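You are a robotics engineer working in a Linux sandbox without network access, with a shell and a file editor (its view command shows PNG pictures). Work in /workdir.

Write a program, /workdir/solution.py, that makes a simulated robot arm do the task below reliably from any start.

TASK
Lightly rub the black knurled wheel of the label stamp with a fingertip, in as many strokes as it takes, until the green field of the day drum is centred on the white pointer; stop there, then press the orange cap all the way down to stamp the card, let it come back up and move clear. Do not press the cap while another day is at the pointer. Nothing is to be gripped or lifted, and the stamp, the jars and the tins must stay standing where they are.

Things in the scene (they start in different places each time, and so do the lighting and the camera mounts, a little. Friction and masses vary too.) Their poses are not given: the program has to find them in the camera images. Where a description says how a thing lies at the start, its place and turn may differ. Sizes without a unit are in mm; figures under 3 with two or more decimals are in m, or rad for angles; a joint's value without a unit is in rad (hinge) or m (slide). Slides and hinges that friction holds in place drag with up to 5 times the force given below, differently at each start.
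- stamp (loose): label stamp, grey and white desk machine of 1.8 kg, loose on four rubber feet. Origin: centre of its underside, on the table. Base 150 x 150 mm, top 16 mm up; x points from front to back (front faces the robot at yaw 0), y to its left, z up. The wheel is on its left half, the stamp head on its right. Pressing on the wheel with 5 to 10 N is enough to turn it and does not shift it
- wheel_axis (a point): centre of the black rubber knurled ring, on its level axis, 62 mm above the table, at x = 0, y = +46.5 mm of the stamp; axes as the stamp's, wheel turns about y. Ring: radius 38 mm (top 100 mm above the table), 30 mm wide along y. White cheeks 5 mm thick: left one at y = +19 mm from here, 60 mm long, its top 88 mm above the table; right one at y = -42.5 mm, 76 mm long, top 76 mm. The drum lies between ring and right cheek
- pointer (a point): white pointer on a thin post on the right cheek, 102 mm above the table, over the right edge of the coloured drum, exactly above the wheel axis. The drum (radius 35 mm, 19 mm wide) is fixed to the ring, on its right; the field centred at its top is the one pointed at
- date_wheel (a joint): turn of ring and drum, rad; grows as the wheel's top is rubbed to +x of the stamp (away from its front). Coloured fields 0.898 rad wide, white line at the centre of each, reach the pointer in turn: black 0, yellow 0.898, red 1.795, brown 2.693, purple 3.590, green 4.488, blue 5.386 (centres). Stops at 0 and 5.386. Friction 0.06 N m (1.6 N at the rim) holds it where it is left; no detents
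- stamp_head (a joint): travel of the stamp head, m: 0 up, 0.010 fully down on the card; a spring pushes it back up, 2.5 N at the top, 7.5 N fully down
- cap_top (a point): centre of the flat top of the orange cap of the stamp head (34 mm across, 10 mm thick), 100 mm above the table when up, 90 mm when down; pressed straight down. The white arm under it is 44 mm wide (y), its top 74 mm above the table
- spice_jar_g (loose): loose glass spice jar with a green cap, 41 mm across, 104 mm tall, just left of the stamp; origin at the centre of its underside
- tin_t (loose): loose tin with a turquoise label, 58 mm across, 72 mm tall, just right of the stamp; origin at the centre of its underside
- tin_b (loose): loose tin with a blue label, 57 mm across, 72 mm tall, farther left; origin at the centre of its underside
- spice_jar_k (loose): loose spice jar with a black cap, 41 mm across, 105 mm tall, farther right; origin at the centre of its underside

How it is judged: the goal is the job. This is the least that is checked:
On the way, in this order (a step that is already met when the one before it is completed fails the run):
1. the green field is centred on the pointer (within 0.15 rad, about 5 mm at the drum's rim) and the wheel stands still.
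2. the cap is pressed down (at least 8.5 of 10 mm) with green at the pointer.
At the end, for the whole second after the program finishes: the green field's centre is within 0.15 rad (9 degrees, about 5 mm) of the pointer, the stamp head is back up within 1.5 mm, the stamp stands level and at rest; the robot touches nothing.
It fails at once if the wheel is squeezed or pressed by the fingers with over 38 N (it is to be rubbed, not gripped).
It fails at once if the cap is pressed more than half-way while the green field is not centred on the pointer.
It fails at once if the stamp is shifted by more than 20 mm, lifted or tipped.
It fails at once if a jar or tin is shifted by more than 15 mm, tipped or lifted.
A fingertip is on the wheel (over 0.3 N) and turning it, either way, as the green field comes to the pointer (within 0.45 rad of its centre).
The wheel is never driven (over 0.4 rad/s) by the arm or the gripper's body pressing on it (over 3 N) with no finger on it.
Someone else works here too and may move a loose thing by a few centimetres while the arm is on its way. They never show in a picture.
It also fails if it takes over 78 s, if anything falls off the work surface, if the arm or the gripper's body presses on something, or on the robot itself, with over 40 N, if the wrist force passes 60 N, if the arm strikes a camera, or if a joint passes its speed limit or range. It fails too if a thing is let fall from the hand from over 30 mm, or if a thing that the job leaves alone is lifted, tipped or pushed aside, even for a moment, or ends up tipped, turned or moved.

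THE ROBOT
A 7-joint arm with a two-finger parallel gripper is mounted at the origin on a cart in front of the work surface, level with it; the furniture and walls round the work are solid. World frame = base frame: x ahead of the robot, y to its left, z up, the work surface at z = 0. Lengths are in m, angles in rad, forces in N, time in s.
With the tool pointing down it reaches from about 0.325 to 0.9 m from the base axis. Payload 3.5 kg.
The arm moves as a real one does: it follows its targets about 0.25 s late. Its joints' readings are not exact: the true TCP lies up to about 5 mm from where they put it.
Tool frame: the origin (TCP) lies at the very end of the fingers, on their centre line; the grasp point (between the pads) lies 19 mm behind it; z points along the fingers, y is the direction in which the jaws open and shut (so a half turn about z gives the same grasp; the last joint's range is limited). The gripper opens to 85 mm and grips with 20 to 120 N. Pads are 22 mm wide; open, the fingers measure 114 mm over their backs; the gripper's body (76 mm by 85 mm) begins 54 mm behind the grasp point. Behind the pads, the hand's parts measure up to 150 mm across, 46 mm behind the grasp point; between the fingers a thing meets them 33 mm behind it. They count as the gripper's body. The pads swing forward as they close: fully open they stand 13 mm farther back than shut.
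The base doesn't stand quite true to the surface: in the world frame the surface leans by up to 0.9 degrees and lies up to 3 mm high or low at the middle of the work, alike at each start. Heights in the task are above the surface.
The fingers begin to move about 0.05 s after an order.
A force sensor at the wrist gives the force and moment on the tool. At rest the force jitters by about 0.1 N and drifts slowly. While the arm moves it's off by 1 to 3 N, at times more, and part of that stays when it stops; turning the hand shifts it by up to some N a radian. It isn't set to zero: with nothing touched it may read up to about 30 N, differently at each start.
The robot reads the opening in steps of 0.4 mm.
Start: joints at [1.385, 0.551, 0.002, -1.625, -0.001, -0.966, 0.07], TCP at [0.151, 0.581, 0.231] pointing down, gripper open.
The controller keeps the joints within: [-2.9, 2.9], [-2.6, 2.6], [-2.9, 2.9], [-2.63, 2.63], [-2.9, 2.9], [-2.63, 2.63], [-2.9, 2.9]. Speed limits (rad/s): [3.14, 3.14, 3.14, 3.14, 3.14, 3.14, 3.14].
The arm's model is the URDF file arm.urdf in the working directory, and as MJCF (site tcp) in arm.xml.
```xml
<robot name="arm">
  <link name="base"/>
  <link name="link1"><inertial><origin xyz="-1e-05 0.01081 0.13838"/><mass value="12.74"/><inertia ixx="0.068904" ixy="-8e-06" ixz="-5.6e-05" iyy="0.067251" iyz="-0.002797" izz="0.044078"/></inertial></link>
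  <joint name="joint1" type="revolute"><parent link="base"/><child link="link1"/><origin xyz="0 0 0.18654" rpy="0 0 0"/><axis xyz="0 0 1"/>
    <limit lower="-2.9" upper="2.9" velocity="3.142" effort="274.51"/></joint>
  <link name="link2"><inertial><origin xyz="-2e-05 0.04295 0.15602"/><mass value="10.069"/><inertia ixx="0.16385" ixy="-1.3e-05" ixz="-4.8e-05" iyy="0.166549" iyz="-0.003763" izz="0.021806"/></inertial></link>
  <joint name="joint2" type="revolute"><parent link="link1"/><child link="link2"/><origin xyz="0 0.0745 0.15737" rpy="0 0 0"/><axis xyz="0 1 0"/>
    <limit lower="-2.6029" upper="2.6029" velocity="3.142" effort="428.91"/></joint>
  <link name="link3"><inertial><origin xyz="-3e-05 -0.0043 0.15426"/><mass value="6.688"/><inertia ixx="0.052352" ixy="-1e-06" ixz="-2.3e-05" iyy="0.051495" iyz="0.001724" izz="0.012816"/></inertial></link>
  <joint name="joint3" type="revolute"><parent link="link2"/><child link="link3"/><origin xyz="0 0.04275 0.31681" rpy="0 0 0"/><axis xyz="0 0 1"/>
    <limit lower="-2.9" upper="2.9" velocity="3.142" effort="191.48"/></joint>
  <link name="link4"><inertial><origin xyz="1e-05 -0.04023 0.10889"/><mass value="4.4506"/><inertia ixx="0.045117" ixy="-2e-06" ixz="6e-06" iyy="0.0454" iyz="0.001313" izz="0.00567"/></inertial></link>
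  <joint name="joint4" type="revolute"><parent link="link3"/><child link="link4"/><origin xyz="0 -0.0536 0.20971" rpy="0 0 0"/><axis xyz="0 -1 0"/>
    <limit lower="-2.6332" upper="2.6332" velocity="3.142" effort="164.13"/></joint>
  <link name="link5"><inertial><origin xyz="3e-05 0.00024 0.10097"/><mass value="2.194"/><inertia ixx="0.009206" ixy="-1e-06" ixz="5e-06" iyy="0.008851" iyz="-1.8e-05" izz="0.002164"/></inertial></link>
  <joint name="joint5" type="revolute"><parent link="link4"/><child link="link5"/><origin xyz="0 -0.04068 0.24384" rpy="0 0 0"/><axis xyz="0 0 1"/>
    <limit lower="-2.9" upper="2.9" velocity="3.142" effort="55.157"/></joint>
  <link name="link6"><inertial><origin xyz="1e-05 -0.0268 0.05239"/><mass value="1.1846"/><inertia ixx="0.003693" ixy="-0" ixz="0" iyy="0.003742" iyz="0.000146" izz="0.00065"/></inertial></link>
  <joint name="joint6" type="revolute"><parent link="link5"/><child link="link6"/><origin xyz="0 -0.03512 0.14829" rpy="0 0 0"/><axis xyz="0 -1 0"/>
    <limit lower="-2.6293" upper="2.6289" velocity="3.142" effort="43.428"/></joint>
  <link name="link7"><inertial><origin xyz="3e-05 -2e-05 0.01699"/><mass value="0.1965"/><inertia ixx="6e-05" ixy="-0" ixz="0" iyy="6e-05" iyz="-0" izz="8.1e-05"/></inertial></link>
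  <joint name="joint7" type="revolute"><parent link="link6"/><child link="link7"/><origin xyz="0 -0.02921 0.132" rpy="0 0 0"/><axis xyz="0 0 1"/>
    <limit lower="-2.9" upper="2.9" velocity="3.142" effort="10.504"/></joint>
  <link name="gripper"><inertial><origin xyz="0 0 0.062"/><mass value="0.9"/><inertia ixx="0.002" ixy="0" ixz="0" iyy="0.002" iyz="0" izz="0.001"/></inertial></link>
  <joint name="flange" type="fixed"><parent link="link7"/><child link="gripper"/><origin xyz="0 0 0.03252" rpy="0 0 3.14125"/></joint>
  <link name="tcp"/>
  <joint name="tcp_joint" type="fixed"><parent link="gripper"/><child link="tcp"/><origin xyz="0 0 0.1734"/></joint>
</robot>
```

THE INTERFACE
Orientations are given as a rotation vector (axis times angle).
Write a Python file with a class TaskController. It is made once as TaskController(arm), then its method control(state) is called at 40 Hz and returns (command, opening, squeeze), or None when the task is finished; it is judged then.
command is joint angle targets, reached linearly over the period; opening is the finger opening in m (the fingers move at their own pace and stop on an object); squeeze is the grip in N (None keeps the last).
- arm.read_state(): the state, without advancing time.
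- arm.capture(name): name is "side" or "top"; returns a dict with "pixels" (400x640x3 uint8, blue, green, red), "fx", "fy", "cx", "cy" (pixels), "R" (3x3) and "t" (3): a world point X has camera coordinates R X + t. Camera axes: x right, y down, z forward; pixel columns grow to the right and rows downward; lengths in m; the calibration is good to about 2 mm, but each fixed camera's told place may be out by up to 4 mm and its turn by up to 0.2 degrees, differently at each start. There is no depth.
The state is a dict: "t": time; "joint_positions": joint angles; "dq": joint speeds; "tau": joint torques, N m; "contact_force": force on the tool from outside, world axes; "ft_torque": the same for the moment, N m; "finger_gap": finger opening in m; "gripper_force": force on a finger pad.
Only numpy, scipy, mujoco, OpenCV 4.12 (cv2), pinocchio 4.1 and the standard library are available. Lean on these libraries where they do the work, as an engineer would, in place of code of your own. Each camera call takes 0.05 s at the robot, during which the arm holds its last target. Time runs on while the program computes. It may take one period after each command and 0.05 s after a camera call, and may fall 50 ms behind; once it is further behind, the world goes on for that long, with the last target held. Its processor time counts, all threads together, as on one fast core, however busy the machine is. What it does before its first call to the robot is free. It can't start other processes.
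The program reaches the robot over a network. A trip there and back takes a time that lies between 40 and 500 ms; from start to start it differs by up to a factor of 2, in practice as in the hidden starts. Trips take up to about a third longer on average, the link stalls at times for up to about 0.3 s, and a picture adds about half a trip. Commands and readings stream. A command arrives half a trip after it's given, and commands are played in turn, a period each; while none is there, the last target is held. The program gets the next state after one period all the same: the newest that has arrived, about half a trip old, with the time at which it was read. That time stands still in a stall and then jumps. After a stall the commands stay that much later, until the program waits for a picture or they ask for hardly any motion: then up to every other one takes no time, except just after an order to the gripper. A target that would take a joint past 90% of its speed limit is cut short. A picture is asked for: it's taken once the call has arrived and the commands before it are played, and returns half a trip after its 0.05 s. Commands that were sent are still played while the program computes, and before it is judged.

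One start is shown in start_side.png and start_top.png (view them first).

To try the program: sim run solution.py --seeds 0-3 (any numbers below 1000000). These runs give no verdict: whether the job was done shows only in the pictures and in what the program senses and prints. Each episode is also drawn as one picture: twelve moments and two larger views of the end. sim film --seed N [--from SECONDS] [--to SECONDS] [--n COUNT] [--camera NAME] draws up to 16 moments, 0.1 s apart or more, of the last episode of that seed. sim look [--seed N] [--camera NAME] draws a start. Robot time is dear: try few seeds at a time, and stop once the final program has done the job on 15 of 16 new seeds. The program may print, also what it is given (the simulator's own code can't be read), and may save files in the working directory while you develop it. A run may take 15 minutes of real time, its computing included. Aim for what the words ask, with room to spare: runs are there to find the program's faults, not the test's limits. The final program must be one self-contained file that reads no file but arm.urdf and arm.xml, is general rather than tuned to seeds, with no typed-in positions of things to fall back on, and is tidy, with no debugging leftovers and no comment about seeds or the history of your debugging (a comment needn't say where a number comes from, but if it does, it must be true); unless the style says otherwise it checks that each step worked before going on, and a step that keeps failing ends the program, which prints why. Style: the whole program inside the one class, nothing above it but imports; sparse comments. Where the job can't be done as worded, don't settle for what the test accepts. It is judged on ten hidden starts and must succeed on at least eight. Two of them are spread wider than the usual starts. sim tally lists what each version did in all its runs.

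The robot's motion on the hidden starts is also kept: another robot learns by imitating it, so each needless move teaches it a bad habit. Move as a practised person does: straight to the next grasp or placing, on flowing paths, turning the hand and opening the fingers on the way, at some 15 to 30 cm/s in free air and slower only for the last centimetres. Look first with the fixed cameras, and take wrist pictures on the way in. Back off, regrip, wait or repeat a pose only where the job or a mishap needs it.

View /workdir/start_side.png

View /workdir/start_top.png

```bash
cd /workdir; ls -la; cat arm.xml; sim --help; sim run --help; nproc; python -V
```

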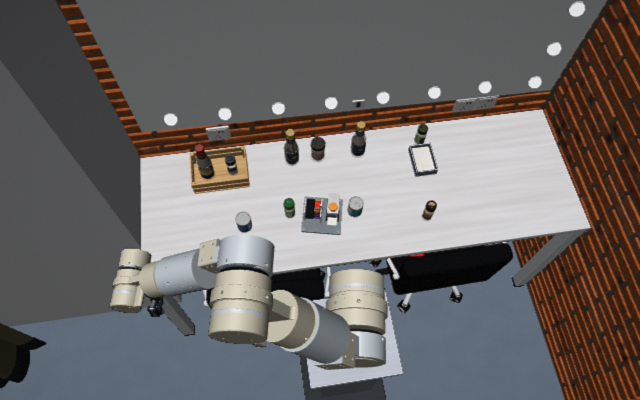

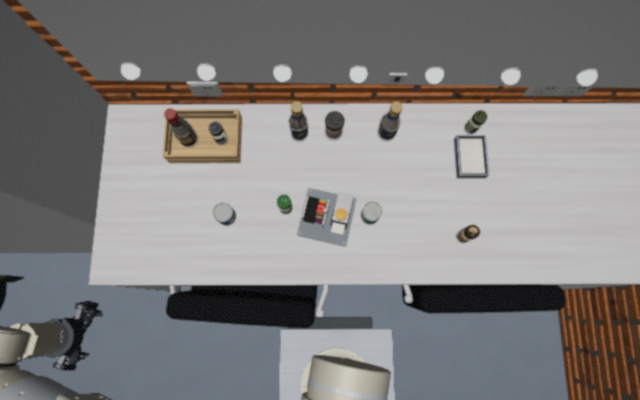

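```text
total 668
drwxr-xr-x  3 agent agent   4096 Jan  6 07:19 .
drwxr-xr-x 23 root  root    4096 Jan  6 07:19 ..
-rw-r--r--  1 agent agent   3490 Jan  1  1970 arm.urdf
-rw-r--r--  1 agent agent   2423 Jan  1  1970 arm.xml
drwxr-xr-x  2 agent agent   4096 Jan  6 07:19 pics
-rw-r--r--  1 agent agent 336161 Jan  1  1970 start_side.png
-rw-r--r--  1 agent agent 321386 Jan  1  1970 start_top.png
<mujoco model="arm">
  <compiler angle="radian" eulerseq="XYZ"/>
  <worldbody>
    <body name="link1" pos="0 0 0.18654" euler="0 0 0">
      <joint name="joint1" axis="0 0 1" range="-2.9 2.9" armature="5.45"/>
      <inertial pos="-1e-05 0.01081 0.13838" mass="12.74" fullinertia="0.068904 0.067251 0.044078 -8e-06 -5.6e-05 -0.002797"/>
      <body name="link2" pos="0 0.0745 0.15737" euler="0 0 0">
        <joint name="joint2" axis="0 1 0" range="-2.6029 2.6029" armature="14.2"/>
        <inertial pos="-2e-05 0.04295 0.15602" mass="10.069" fullinertia="0.16385 0.166549 0.021806 -1.3e-05 -4.8e-05 -0.003763"/>
        <body name="link3" pos="0 0.04275 0.31681" euler="0 0 0">
          <joint name="joint3" axis="0 0 1" range="-2.9 2.9" armature="2.94"/>
          <inertial pos="-3e-05 -0.0043 0.15426" mass="6.688" fullinertia="0.052352 0.051495 0.012816 -1e-06 -2.3e-05 0.001724"/>
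          <body name="link4" pos="0 -0.0536 0.20971" euler="0 0 0">
            <joint name="joint4" axis="0 -1 0" range="-2.6332 2.6332" armature="2.82"/>
            <inertial pos="1e-05 -0.04023 0.10889" mass="4.4506" fullinertia="0.045117 0.0454 0.00567 -2e-06 6e-06 0.001313"/>
            <body name="link5" pos="0 -0.04068 0.24384" euler="0 0 0">
              <joint name="joint5" axis="0 0 1" range="-2.9 2.9" armature="0.513"/>
              <inertial pos="3e-05 0.00024 0.10097" mass="2.194" fullinertia="0.009206 0.008851 0.002164 -1e-06 5e-06 -1.8e-05"/>
              <body name="link6" pos="0 -0.03512 0.14829" euler="0 0 0">
                <joint name="joint6" axis="0 -1 0" range="-2.6293 2.6289" armature="0.218"/>
                <inertial pos="1e-05 -0.0268 0.05239" mass="1.1846" fullinertia="0.003693 0.003742 0.00065 -0 0 0.000146"/>
                <body name="link7" pos="0 -0.02921 0.132" euler="0 0 0">
                  <joint name="joint7" axis="0 0 1" range="-2.9 2.9" armature="0.0408"/>
                  <inertial pos="3e-05 -2e-05 0.01699" mass="0.1965" fullinertia="6e-05 6e-05 8.1e-05 -0 0 -0"/>
                  <body name="gripper" pos="0 0 0.03252" euler="0 0 3.14125">
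                    <inertial pos="0 0 0.062" mass="0.9" diaginertia="0.002 0.002 0.001"/>
                    <site name="tcp" pos="0 0 0.1734"/>
                  </body>
                </body>
              </body>
            </body>
          </body>
        </body>
      </body>
    </body>
  </worldbody>
</mujoco>usage: sim [-h] {run,look,film,tally} ...

positional arguments:
  {run,look,film,tally}

options:
  -h, --help            show this help message and exit
usage: sim run [-h] [--seeds SEEDS] [--film] program

positional arguments:
  program

options:
  -h, --help     show this help message and exit
  --seeds SEEDS
  --film
4
Python 3.13.15
```

```bash
cd /workdir; ls pics; sim look --help; sim film --help; mkdir -p dev; cat > dev/grab.py <<'E'
import numpy as np, pickle, time, os
class TaskController:
    def __init__(s, arm):
        s.arm=arm
        d={}
        st=arm.read_state(); print(st)
        for i,n in enumerate(["top","side","top","side"]):
            d[n+str(i//2)]=arm.capture(n); print(arm.read_state()["t"])
        k=len([f for f in os.listdir('/workdir/dev') if f.startswith('cap')])
        print(k,{n:{a:b for a,b in c.items() if a!='pixels'} for n,c in d.items() if n[-1]=='0'})
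        pickle.dump(d,open('/workdir/dev/cap%d_%d.pkl'%(k,os.getpid()),'wb'))
    def control(s,state): return None
E
sim run dev/grab.py --seeds 0; ls dev pics
python -c "
import cv2
a=cv2.imread('start_top.png')[175:260,270:390];b=cv2.imread('start_side.png')[175:260,265:385]
cv2.imwrite('dev/z.png',cv2.resize(cv2.vconcat([a,b]),None,fx=8,fy=8,interpolation=cv2.INTER_CUBIC))"
```

View /workdir/dev/z.png

```text
usage: sim look [-h] [--seed SEED] [--camera CAMERA]

options:
  -h, --help       show this help message and exit
  --seed SEED
  --camera CAMERA
usage: sim film [-h] [--seed SEED] [--from START] [--to STOP] [--n N]
                [--camera CAMERA]

options:
  -h, --help       show this help message and exit
  --seed SEED
  --from START
  --to STOP
  --n N
  --camera CAMERA
seed 0: ran (2.18 s)
  peaks (forces smoothed over 0.04 s; joint_speed as a share of its limit): {'wrist_N': 0.14, 'joint_speed': 0.0}
  printed:
    {'t': 0.0, 'joint_positions': array([ 1.38503903e+00,  5.51423306e-01,  3.33753997e-03, -1.62456723e+00,
            1.59132735e-04, -9.65664276e-01,  7.03031702e-02]), 'dq': array([-0.00363812, -0.00044283, -0.00252926,  0.00047513, -0.00010669,
            0.00099261,  0.00030705]), 'tau': array([-9.75868879e-01, -6.91941793e+01, -5.91165160e+00,  1.90823933e+01,
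           -1.29229612e+00, -1.99619149e-02,  4.82957112e-02]), 'contact_force': array([ 2.20216036,  4.04401017, -6.76168957]), 'ft_torque': array([ 0.10078577, -0.13294798, -0.04888028]), 'gripper_force': 0.0, 'finger_gap': 0.085417}
    0.15
    0.375
    0.5667
    0.825
    0 {'top0': {'fx': 464.03197730438086, 'fy': 464.03197730438086, 'cx': 317.2090905560444, 'cy': 195.22957997924013, 'R': array([[-0.00276386, -0.99997662,  0.00625462],
           [-0.97955739,  0.00144922, -0.2011597 ],
           [ 0.20114594, -0.00668274, -0.97953849]]), 't': array([0.06116233, 0.53044706, 1.29450723])}, 'side0': {'fx': 547.902457364549, 'fy': 547.902457364549, 'cx': 319.72150875390633, 'cy': 196.59036445903087, 'R': array([[-0.18783738, -0.98219686, -0.0025386 ],
           [-0.87439306,  0.16839691, -0.45505962],
           [ 0.44738563, -0.08325748, -0.89045735]]), 't': array([0.12631925, 0.47381438, 1.91515549])}}
1 run
dev:
cap0_888.pkl
grab.py

pics:
```

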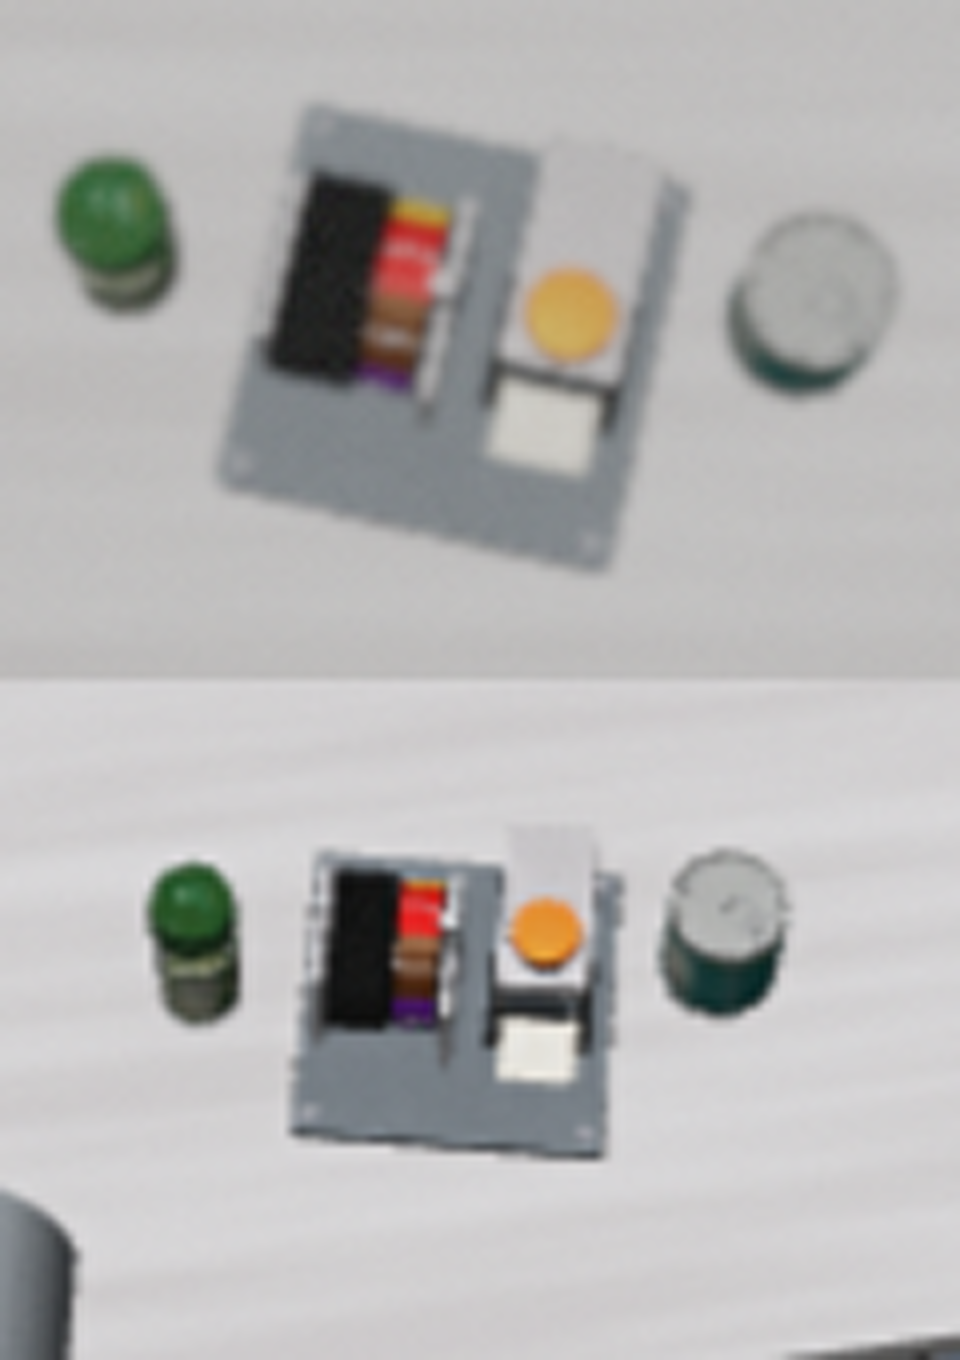

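```bash
cd /workdir; rm dev/cap*; cat > dev/grab.py <<'E'
import numpy as np, pickle, time, os
class TaskController:
    def __init__(s, arm):
        d={}; ts=[]
        for n in ["top","side"]:
            d[n]=arm.capture(n); ts.append(arm.read_state()["t"])
        k='%08d'%(abs(d['top']['t'][0])*1e8)
        print(k,ts,[np.round(-c['R'].T@c['t'],3) for c in d.values()])
        pickle.dump(d,open('/workdir/dev/cap%s.pkl'%k,'wb'))
    def control(s,state): return None
E
sim run dev/grab.py --seeds 0-11 | grep -v -e peaks -e printed
python -c "
import cv2,glob,pickle,numpy as np
rows=[]
for f in sorted(glob.glob('dev/cap*.pkl')):
    d=pickle.load(open(f,'rb'));r=[]
    for n in ['top','side']:
        c=d[n];p=c['R']@[.55,.05,.05]+c['t'];u=int(c['fx']*p[0]/p[2]+c['cx']);v=int(c['fy']*p[1]/p[2]+c['cy'])
        r.append(c['pixels'][v-55:v+55,u-80:u+80])
    rows.append(np.hstack(r))
im=np.vstack([np.hstack(rows[i:i+2]) for i in range(0,12,2)])
cv2.imwrite('dev/z.png',cv2.resize(im,None,fx=2.6,fy=2.6,interpolation=cv2.INTER_CUBIC))"
```

View /workdir/dev/z.png

```text
seed 0: ran (1.73 s)
    06116232 [0.15, 0.375] [array([0.259, 0.069, 1.374]), array([-0.419,  0.204,  1.921])]
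seed 1: ran (1.8 s)
    04924577 [0.175, 0.4417] [array([0.262, 0.058, 1.371]), array([-0.401,  0.209,  1.944])]
seed 2: ran (1.75 s)
    06010507 [0.2333, 0.3917] [array([0.246, 0.051, 1.398]), array([-0.397,  0.203,  1.939])]
seed 3: ran (1.8 s)
    05559129 [0.175, 0.425] [array([0.262, 0.051, 1.393]), array([-0.419,  0.199,  1.935])]
seed 4: ran (1.62 s)
    07693294 [0.125, 0.2917] [array([0.263, 0.057, 1.369]), array([-0.411,  0.211,  1.945])]
seed 5: ran (1.89 s)
    06305368 [0.1167, 0.5333] [array([0.236, 0.057, 1.4  ]), array([-0.388,  0.2  ,  1.928])]
seed 6: ran (1.64 s)
    01019223 [0.125, 0.3] [array([0.245, 0.039, 1.396]), array([-0.415,  0.196,  1.945])]
seed 7: ran (1.68 s)
    02951423 [0.1333, 0.3417] [array([0.263, 0.069, 1.366]), array([-0.417,  0.183,  1.914])]
seed 8: ran (1.69 s)
    08476154 [0.15, 0.3417] [array([0.236, 0.065, 1.389]), array([-0.39 ,  0.214,  1.936])]
seed 9: ran (1.69 s)
    02267114 [0.1417, 0.3417] [array([0.232, 0.051, 1.397]), array([-0.401,  0.184,  1.93 ])]
seed 10: ran (1.77 s)
    08714110 [0.1833, 0.4167] [array([0.25 , 0.054, 1.402]), array([-0.404,  0.222,  1.92 ])]
seed 11: ran (1.72 s)
    04127700 [0.1667, 0.3667] [array([0.239, 0.055, 1.369]), array([-0.414,  0.201,  1.924])]
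12 run
```

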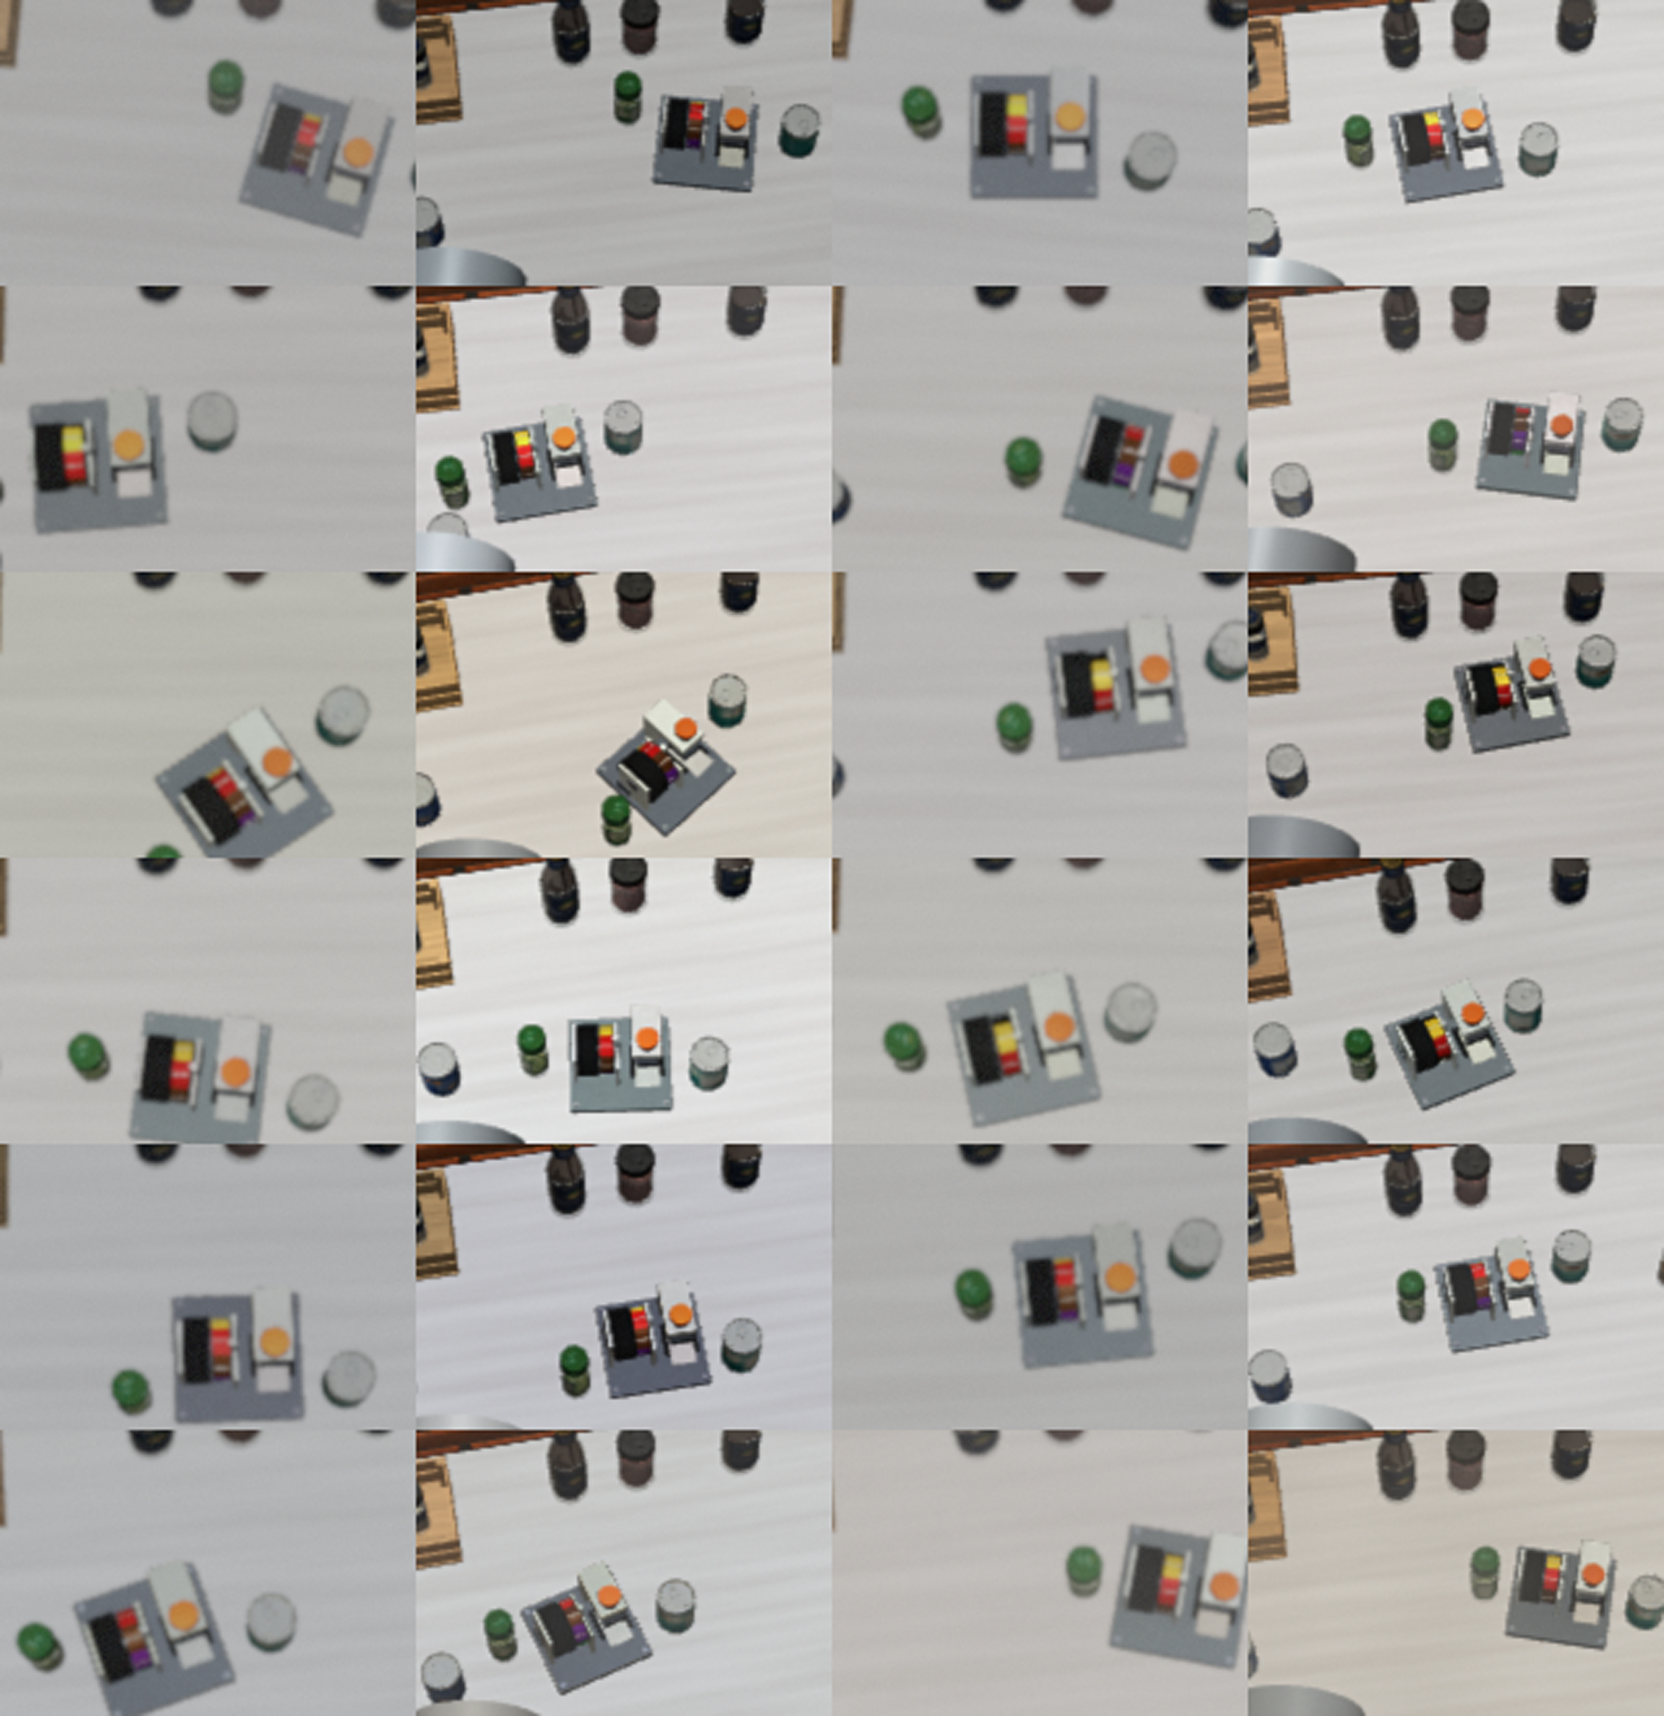

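```bash
cd /workdir; sim look --seed 6 --camera foo; sim look --seed 6; ls pics; python -c "
import cv2,glob,pickle,numpy as np
fs=sorted(glob.glob('dev/cap*.pkl'));rows=[]
for f in [fs[4],fs[1],fs[6]]:
    d=pickle.load(open(f,'rb'));r=[]
    for n in ['top','side']:
        c=d[n];im=c['pixels'];h=cv2.cvtColor(im,cv2.COLOR_BGR2HSV)
        m=((h[...,0]>8)&(h[...,0]<22)&(h[...,1]>130)&(h[...,2]>150)).astype(np.float32);m[:175]=0;m[:,450:]=0;m[:,:250]=0
        v,u=np.unravel_index(cv2.blur(m,(9,9)).argmax(),m.shape);u-=12
        r.append(im[v-35:v+40,u-40:u+40])
    rows.append(np.vstack(r))
cv2.imwrite('dev/z.png',cv2.resize(np.hstack(rows),None,fx=8,fy=8,interpolation=cv2.INTER_LANCZOS4))"
```

View /workdir/dev/z.png

```text
picture: /workdir/pics/look_2.png
look_2.png
refused: cameras: side, top
```

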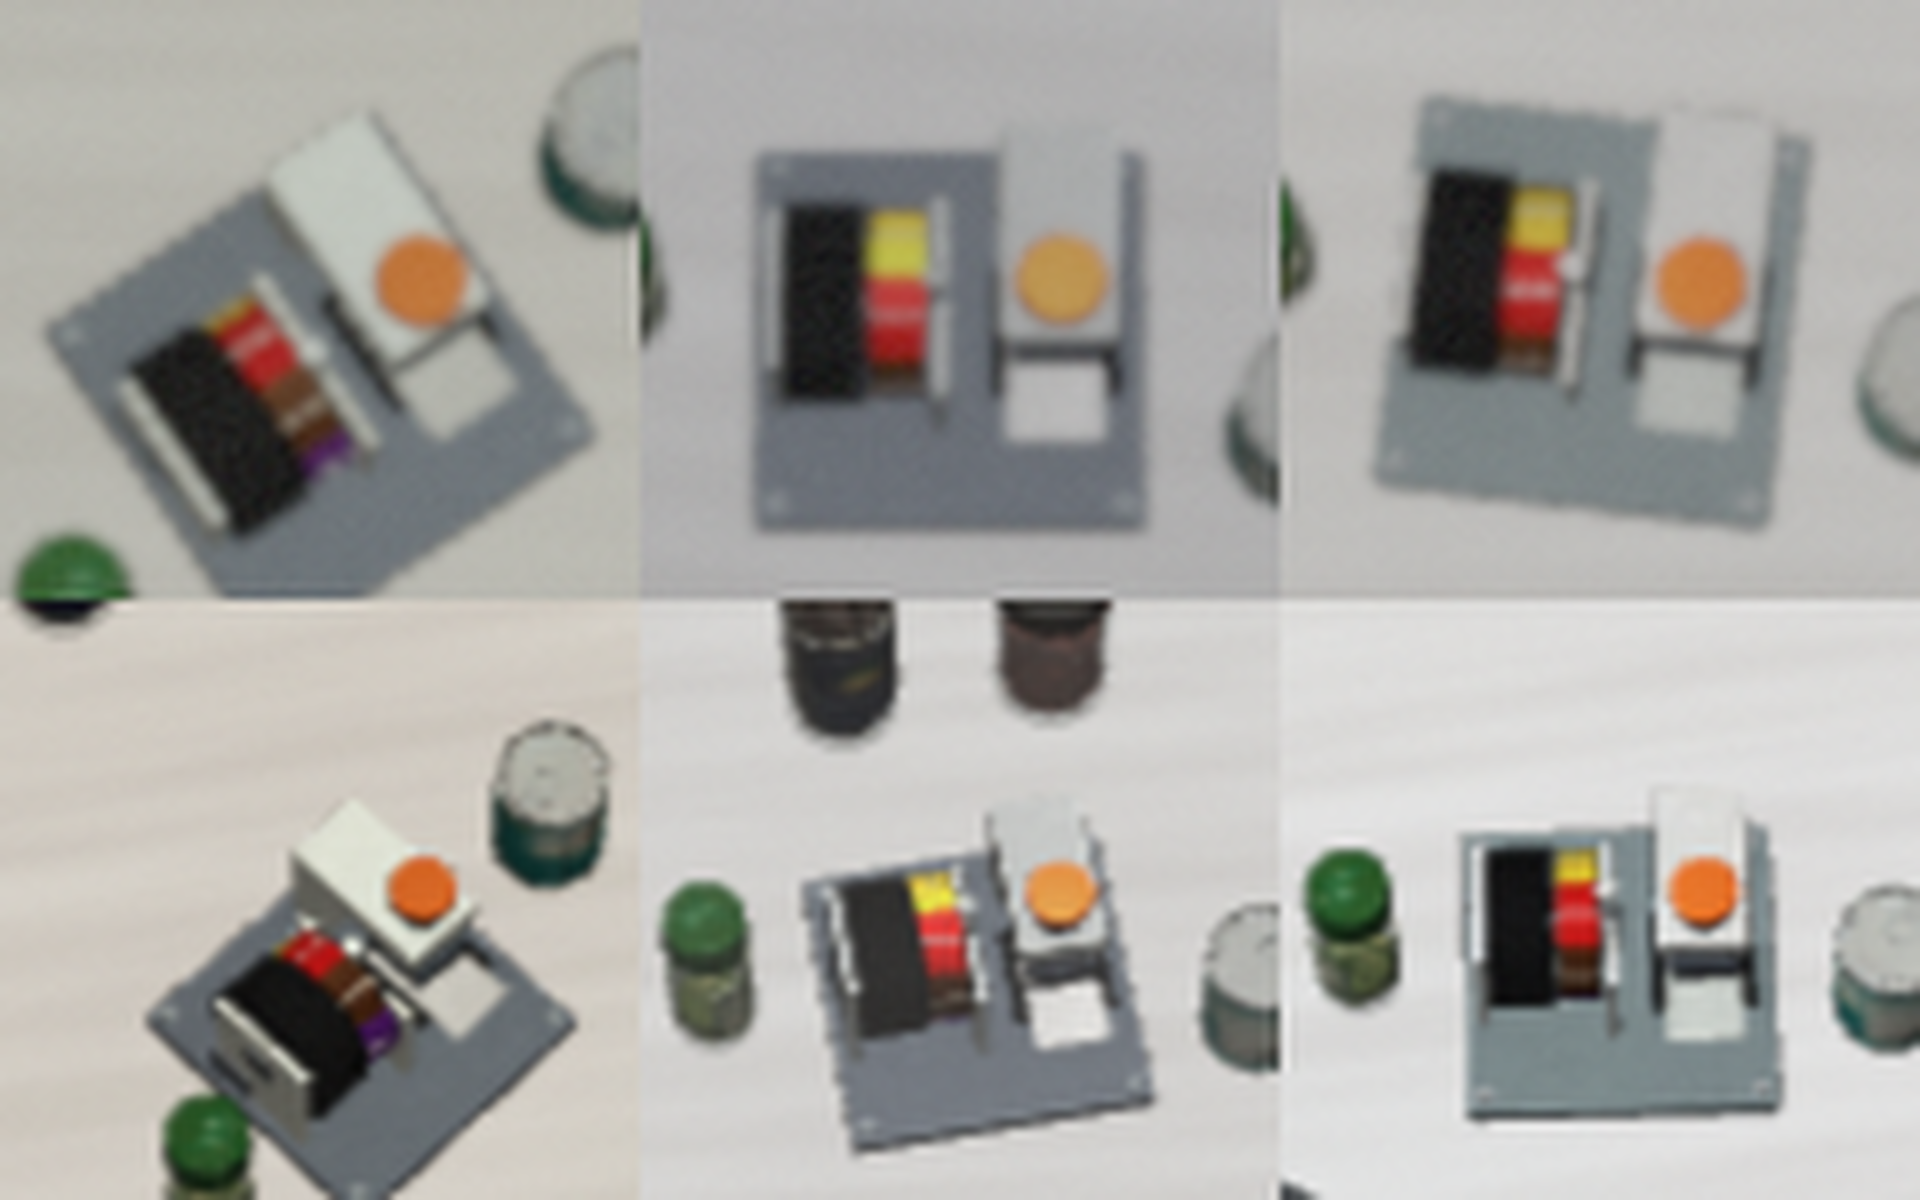

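```bash
cd /workdir; cat > dev/vis.py <<'E'
import numpy as np, cv2, glob, pickle, time
from scipy.optimize import least_squares
cv2.setNumThreads(1)
G=dict(capx=-5,capy=-40,arm0=-28,arm1=70,armz=55,card0=-45,cardw=20,anv0=-28,anvw=25,anv1=20,anvz=19,d0=12,d1=31,r0=31.5,r1=61.5,rr=38,pt=3.5,pty=9,base=75,line=.05,dr=35)
def box(x0,x1,y0,y1,z0,z1):
    top=np.array([[x0,y0,z1],[x1,y0,z1],[x1,y1,z1],[x0,y1,z1]],float);b=top.copy();b[:,2]=z0
    return np.vstack([top,b]),top
def parts(g):
    a=np.linspace(0,2*np.pi,32,endpoint=False);c,s,o=np.cos(a),np.sin(a),np.ones(32)
    P=[]
    def B(side,top,*d):
        h,t=box(*d);P.append((side,h));P.append((top,t))
    b=g['base'];y=g['capy']
    B(1,2,-b,b,-b,b,4,16)
    B(3,3,g['anv0'],g['anv1'],y-g['anvw'],y+g['anvw'],16,g['anvz'])
    B(4,4,g['card0'],10,y-g['cardw'],y+g['cardw'],19,20)
    B(3,3,-15,15,y-20,y+20,32,55)
    B(5,5,40,g['arm1'],y-22,y+22,16,74)
    B(5,6,g['arm0'],g['arm1'],y-22,y+22,g['armz'],74)
    t=np.c_[g['capx']+17*c,y+17*s,100*o];P.append((7,np.vstack([t,t-[0,0,10]])));P.append((8,t))
    n=len(P);B(5,9,-38,38,1.5,6.5,16,76);R=P[n:];del P[n:]
    B(5,9,-30,30,63,68,16,88);L=P[n:];del P[n:]
    ring=[(10,np.vstack([np.c_[g['rr']*c,yy*o,62+g['rr']*s] for yy in(g['r0'],g['r1'])]))]
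    B(9,9,-g['pt'],g['pt'],g['pty']-4,g['pty']+4,100,103);pt=P[n:];del P[n:]
    return P,R,ring,L,pt
NL=20;SS=4
def proj(cam,pose,X):
    c,s=np.cos(pose[2]),np.sin(pose[2]);Rz=np.array([[c,-s,0],[s,c,0],[0,0,1]])
    p=(X*1e-3@Rz.T+[pose[0],pose[1],0])@cam['R'].T+cam['t']
    return p[...,:2]/p[...,2:]*[cam['fx'],cam['fy']]+[cam['cx'],cam['cy']]
def render(cam,pose,g,roi,sig,PP=None):
    u0,v0,w,h=roi;L=np.zeros((h*SS,w*SS),np.uint8)
    px=lambda X:np.round((((proj(cam,pose,X)-[u0,v0])+.5)*SS-.5)*16).astype(np.int32)
    def draw(ps):
        for l,X in ps: cv2.fillConvexPoly(L,cv2.convexHull(px(X)),l,8,4)
    P,R,ring,Lc,pt=PP or parts(g)
    e=-cam['R'].T@cam['t']-[pose[0],pose[1],.062];c,s=np.cos(pose[2]),np.sin(pose[2])
    ex,ey=c*e[0]+s*e[1],-s*e[0]+c*e[1];view=np.arctan2(ex,e[2])
    def drum():
        def band(l,a,b):
            a,b=max(a,-1.55),min(b,1.55)
            if b<=a:return
            t=view+np.linspace(a,b,6);r=g['dr']
            A=np.c_[r*np.sin(t),0*t+g['d0'],62+r*np.cos(t)];Bb=A[::-1].copy();Bb[:,1]=g['d1']
            cv2.fillPoly(L,[px(np.vstack([A,Bb]))],l,8,4)
        for k in range(7):
            m=(pose[3]-k*.8976-view+np.pi)%(2*np.pi)-np.pi
            band(11+k,m-.4488,m+.4488);band(18,m-g['line'],m+g['line'])
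    draw(P)
    if ey>.03: draw(R);drum();draw(ring);draw(Lc)
    else: draw(Lc);draw(ring);drum();draw(R)
    draw(pt)
    idx=((np.arange(h*SS)//SS)[:,None]*w+np.arange(w*SS)//SS)*NL+L
    A=np.bincount(idx.ravel(),minlength=h*w*NL).astype(np.float32).reshape(h,w,NL)/SS**2
    return cv2.GaussianBlur(A,(5,5),sig).reshape(-1,NL)
NOM=np.array([[195]*3,[60]*3,[135,128,120],[50]*3,[210]*3,[120]*3,[200]*3,[30,80,150],[60,140,225],[205]*3,[30]*3,
 [30]*3,[60,200,210],[45,45,205],[45,70,115],[130,45,100],[60,160,50],[190,80,40],[220]*3,[0]*3],np.float32)
def roi_of(cam,pose):
    p=proj(cam,pose,box(-82,82,-82,82,0,60)[0]);lo=np.floor(p.min(0)).astype(int);hi=np.ceil(p.max(0)).astype(int)
    return lo[0],lo[1],hi[0]-lo[0],hi[1]-lo[1]
def colours(A,I,w):
    Aw=A*w[:,None];return np.linalg.solve(Aw.T@A+.3*np.eye(NL),Aw.T@I+.3*NOM)
def fit(cam,pose,g,sig,it=8):
    pose=np.array(pose,float);roi=roi_of(cam,pose);u,v,w,h=roi
    I=cam['pixels'][v:v+h,u:u+w].reshape(-1,3).astype(np.float32);PP=parts(g)
    W=np.ones(len(I));st=np.array([.001,.001,.015,.04])
    for i in range(it):
        A=render(cam,pose,g,roi,sig,PP);W0=(A[:,0]<.999)*1.+.05
        C=colours(A,I,W*W0);r=I-A@C;W=1/(1+(r**2).sum(1)/40**2)
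        J=np.stack([((render(cam,pose+d,g,roi,sig,PP)-render(cam,pose-d,g,roi,sig,PP))@C).ravel()/2 for d in np.diag(st)],1)
        ww=np.repeat(W,3);d=np.linalg.solve(J.T*ww@J+10*np.eye(4),J.T*ww@r.ravel());pose+=st*d*1.3
    return pose,I.reshape(h,w,3),(A@C).reshape(h,w,3),C
def coarse(cam):
    im=cam['pixels'];h=cv2.cvtColor(im,cv2.COLOR_BGR2HSV)
    m=((h[...,0]>5)&(h[...,0]<24)&(h[...,1]>110)&(h[...,2]>150)).astype(np.uint8)
    m=cv2.morphologyEx(m,cv2.MORPH_OPEN,np.ones((5,5)));n,_,st,ce=cv2.connectedComponentsWithStats(m)
    best=(-9,);gray=cv2.cvtColor(im,cv2.COLOR_BGR2GRAY).astype(float)
    pts=[[x,y,100-x*x/70,30] for x in(-25,0,25) for y in(38,55)]+[[-62,y,16,128] for y in(-60,-20,20,60)]+[[x,-40,74,200] for x in(30,55)]+[[-90,y,0,200] for y in(-50,0,50)]
    pts=np.array(pts,float)
    for c in ce[1:]:
        o=-cam['R'].T@cam['t'];d=cam['R'].T@[(c[0]-cam['cx'])/cam['fx'],(c[1]-cam['cy'])/cam['fy'],1];p=o+d*(.1-o[2])/d[2]
        if not .3<np.hypot(*p[:2])<.9: continue
        for a in np.arange(-1.5,1.5,.05):
            q=p[:2]-np.array([[np.cos(a),-np.sin(a)],[np.sin(a),np.cos(a)]])@[G['capx']/1e3,G['capy']/1e3]
            uv=np.round(proj(cam,[*q,a],pts[:,:3])).astype(int);sc=np.corrcoef(gray[uv[:,1].clip(0,399),uv[:,0].clip(0,639)],pts[:,3])[0,1]
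            if sc>best[0]:best=(sc,[*q,a])
    return best[1]
if __name__=='__main__':
    D=[];SIG=dict(top=.7,side=.45)
    for f in sorted(glob.glob('dev/cap*.pkl')):
        d=pickle.load(open(f,'rb'))
        for n in ['top','side']:
            cam=d[n];p=fit(cam,coarse(cam)+[1.8],G,SIG[n])[0];roi=roi_of(cam,p);u,v,w,h=roi
            I=cam['pixels'][v:v+h,u:u+w].reshape(-1,3)
            an=np.arange(0,6.28,.15);e=[((I-render(cam,[*p[:3],a],G,roi,SIG[n])@NOM)**2).sum() for a in an];p[3]=an[np.argmin(e)]
            D.append([cam,fit(cam,p,G,SIG[n])[0],SIG[n]])
    keys=[k for k in G if k not in('dr',)]
    for rnd in range(5):
        H=np.eye(len(keys))*300.;b=np.zeros(len(keys))
        stp=[.02 if k=='line' else 1 for k in keys]
        for x in D:
            cam,p,sig=x;p,I,M,C=fit(cam,p,G,sig,3);x[1]=p;roi=roi_of(cam,p);u,v,w,h=roi
            I=cam['pixels'][v:v+h,u:u+w].reshape(-1,3);r=I-render(cam,p,G,roi,sig)@C;W=np.repeat(1/(1+(r**2).sum(1)/40**2),3)
            J=np.stack([((render(cam,p,{**G,k:G[k]+s},roi,sig)-render(cam,p,{**G,k:G[k]-s},roi,sig))@C).ravel()/2 for k,s in zip(keys,stp)],1)
            H+=J.T*W@J;b+=J.T*W@r.ravel()
        for k,s,d in zip(keys,stp,np.linalg.solve(H,b)):G[k]+=s*np.clip(1.5*d,-4,4)
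        G['line']=max(G['line'],.025)
        print({k:round(float(v),2) for k,v in G.items()})
    ims=[];Cs=[]
    for i,(cam,p,sig) in enumerate(D):
        p,I,M,C=fit(cam,p,G,sig,4);D[i][1]=p;Cs.append(C)
        if i%2: print(np.round(p,3),np.round((p-D[i-1][1])*[1e3,1e3,1,1],3))
        ims.append(np.hstack([cv2.resize(np.clip(a,0,255).astype(np.uint8),(300,300),interpolation=cv2.INTER_CUBIC) for a in(I,M,128+2*(I-M))]))
    print(np.round(np.median(Cs,0)))
    cv2.imwrite('dev/z.png',np.vstack([np.hstack(ims[i:i+2]) for i in range(0,10,2)]))
E
OMP_NUM_THREADS=1 python dev/vis.py
```

View /workdir/dev/z.png

```text
{'capx': -3.28, 'capy': -39.7, 'arm0': -26.24, 'arm1': 67.62, 'armz': 52.58, 'card0': -43.05, 'cardw': 18.69, 'anv0': -26.02, 'anvw': 24.57, 'anv1': 21.51, 'anvz': 20.12, 'd0': 10.32, 'd1': 30.14, 'r0': 31.16, 'r1': 61.05, 'rr': 37.09, 'pt': 2.96, 'pty': 7.71, 'base': 74.6, 'line': 0.04, 'dr': 35.0}
{'capx': -2.25, 'capy': -39.76, 'arm0': -24.25, 'arm1': 65.63, 'armz': 49.41, 'card0': -42.57, 'cardw': 18.22, 'anv0': -25.18, 'anvw': 24.64, 'anv1': 22.67, 'anvz': 21.86, 'd0': 10.12, 'd1': 29.88, 'r0': 31.16, 'r1': 60.68, 'rr': 37.08, 'pt': 3.19, 'pty': 7.09, 'base': 74.34, 'line': 0.03, 'dr': 35.0}
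{'capx': -1.79, 'capy': -39.84, 'arm0': -21.94, 'arm1': 64.79, 'armz': 45.84, 'card0': -42.29, 'cardw': 18.05, 'anv0': -24.88, 'anvw': 24.86, 'anv1': 23.58, 'anvz': 21.52, 'd0': 10.01, 'd1': 29.76, 'r0': 31.11, 'r1': 60.6, 'rr': 37.11, 'pt': 3.41, 'pty': 6.87, 'base': 74.17, 'line': 0.03, 'dr': 35.0}
{'capx': -1.58, 'capy': -39.88, 'arm0': -19.36, 'arm1': 64.24, 'armz': 41.84, 'card0': -42.2, 'cardw': 17.93, 'anv0': -24.78, 'anvw': 24.96, 'anv1': 23.48, 'anvz': 22.44, 'd0': 9.95, 'd1': 29.71, 'r0': 31.03, 'r1': 60.47, 'rr': 37.1, 'pt': 3.19, 'pty': 6.85, 'base': 74.05, 'line': 0.03, 'dr': 35.0}
{'capx': -1.45, 'capy': -39.89, 'arm0': -17.4, 'arm1': 63.71, 'armz': 39.15, 'card0': -42.2, 'cardw': 17.86, 'anv0': -24.8, 'anvw': 25.02, 'anv1': 23.28, 'anvz': 22.5, 'd0': 9.93, 'd1': 29.66, 'r0': 30.99, 'r1': 60.34, 'rr': 37.1, 'pt': 3.25, 'pty': 6.83, 'base': 73.99, 'line': 0.03, 'dr': 35.0}
[ 0.557 -0.074 -0.236  2.05 ] [ 5.905  0.865 -0.006  0.027]
[0.562 0.066 0.08  1.409] [-8.373e+00  6.038e+00  0.000e+00  8.000e-03]
[0.522 0.184 0.072 1.287] [-5.200e-01  4.825e+00 -2.000e-03  1.500e-02]
[ 0.528 -0.06  -0.246  2.704] [1.2108e+01 4.0780e+00 2.0000e-03 2.6000e-02]
[0.469 0.005 0.581 2.28 ] [ 2.173 -8.285  0.     0.022]
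[ 0.592 -0.037  0.101  0.888] [ 1.262 -2.267 -0.004 -0.01 ]
[ 0.471  0.071 -0.135  1.53 ] [2.901 8.681 0.    0.017]
[0.496 0.077 0.229 0.965] [-10.467   4.817   0.      0.013]
[0.476 0.023 0.007 1.919] [-3.810e-01  2.502e+00  1.000e-03  2.900e-02]
[5.470e-01 1.000e-03 3.800e-02 2.191e+00] [ 1.573e+00 -3.879e+00  3.000e-03  1.500e-02]
[0.488 0.122 0.259 2.555] [ 1.189 -1.033 -0.004 -0.024]
[ 0.513 -0.103 -0.298  1.312] [-2.432e+00  5.997e+00  3.000e-03  1.800e-02]
[[182. 185. 188.]
 [ 77.  74.  72.]
 [123. 119. 112.]
 [ 59.  58.  57.]
 [182. 183. 187.]
 [ 78.  80.  80.]
 [183. 188. 187.]
 [137. 109.  98.]
 [ 67. 123. 195.]
 [166. 169. 171.]
 [ 29.  30.  29.]
 [ 30.  30.  30.]
 [ 60. 179. 196.]
 [ 40.  43. 172.]
 [ 41.  51.  69.]
 [ 94.  45.  74.]
 [ 60. 160.  50.]
 [190.  80.  40.]
 [139. 151. 164.]
 [  0.   0.   0.]]
```

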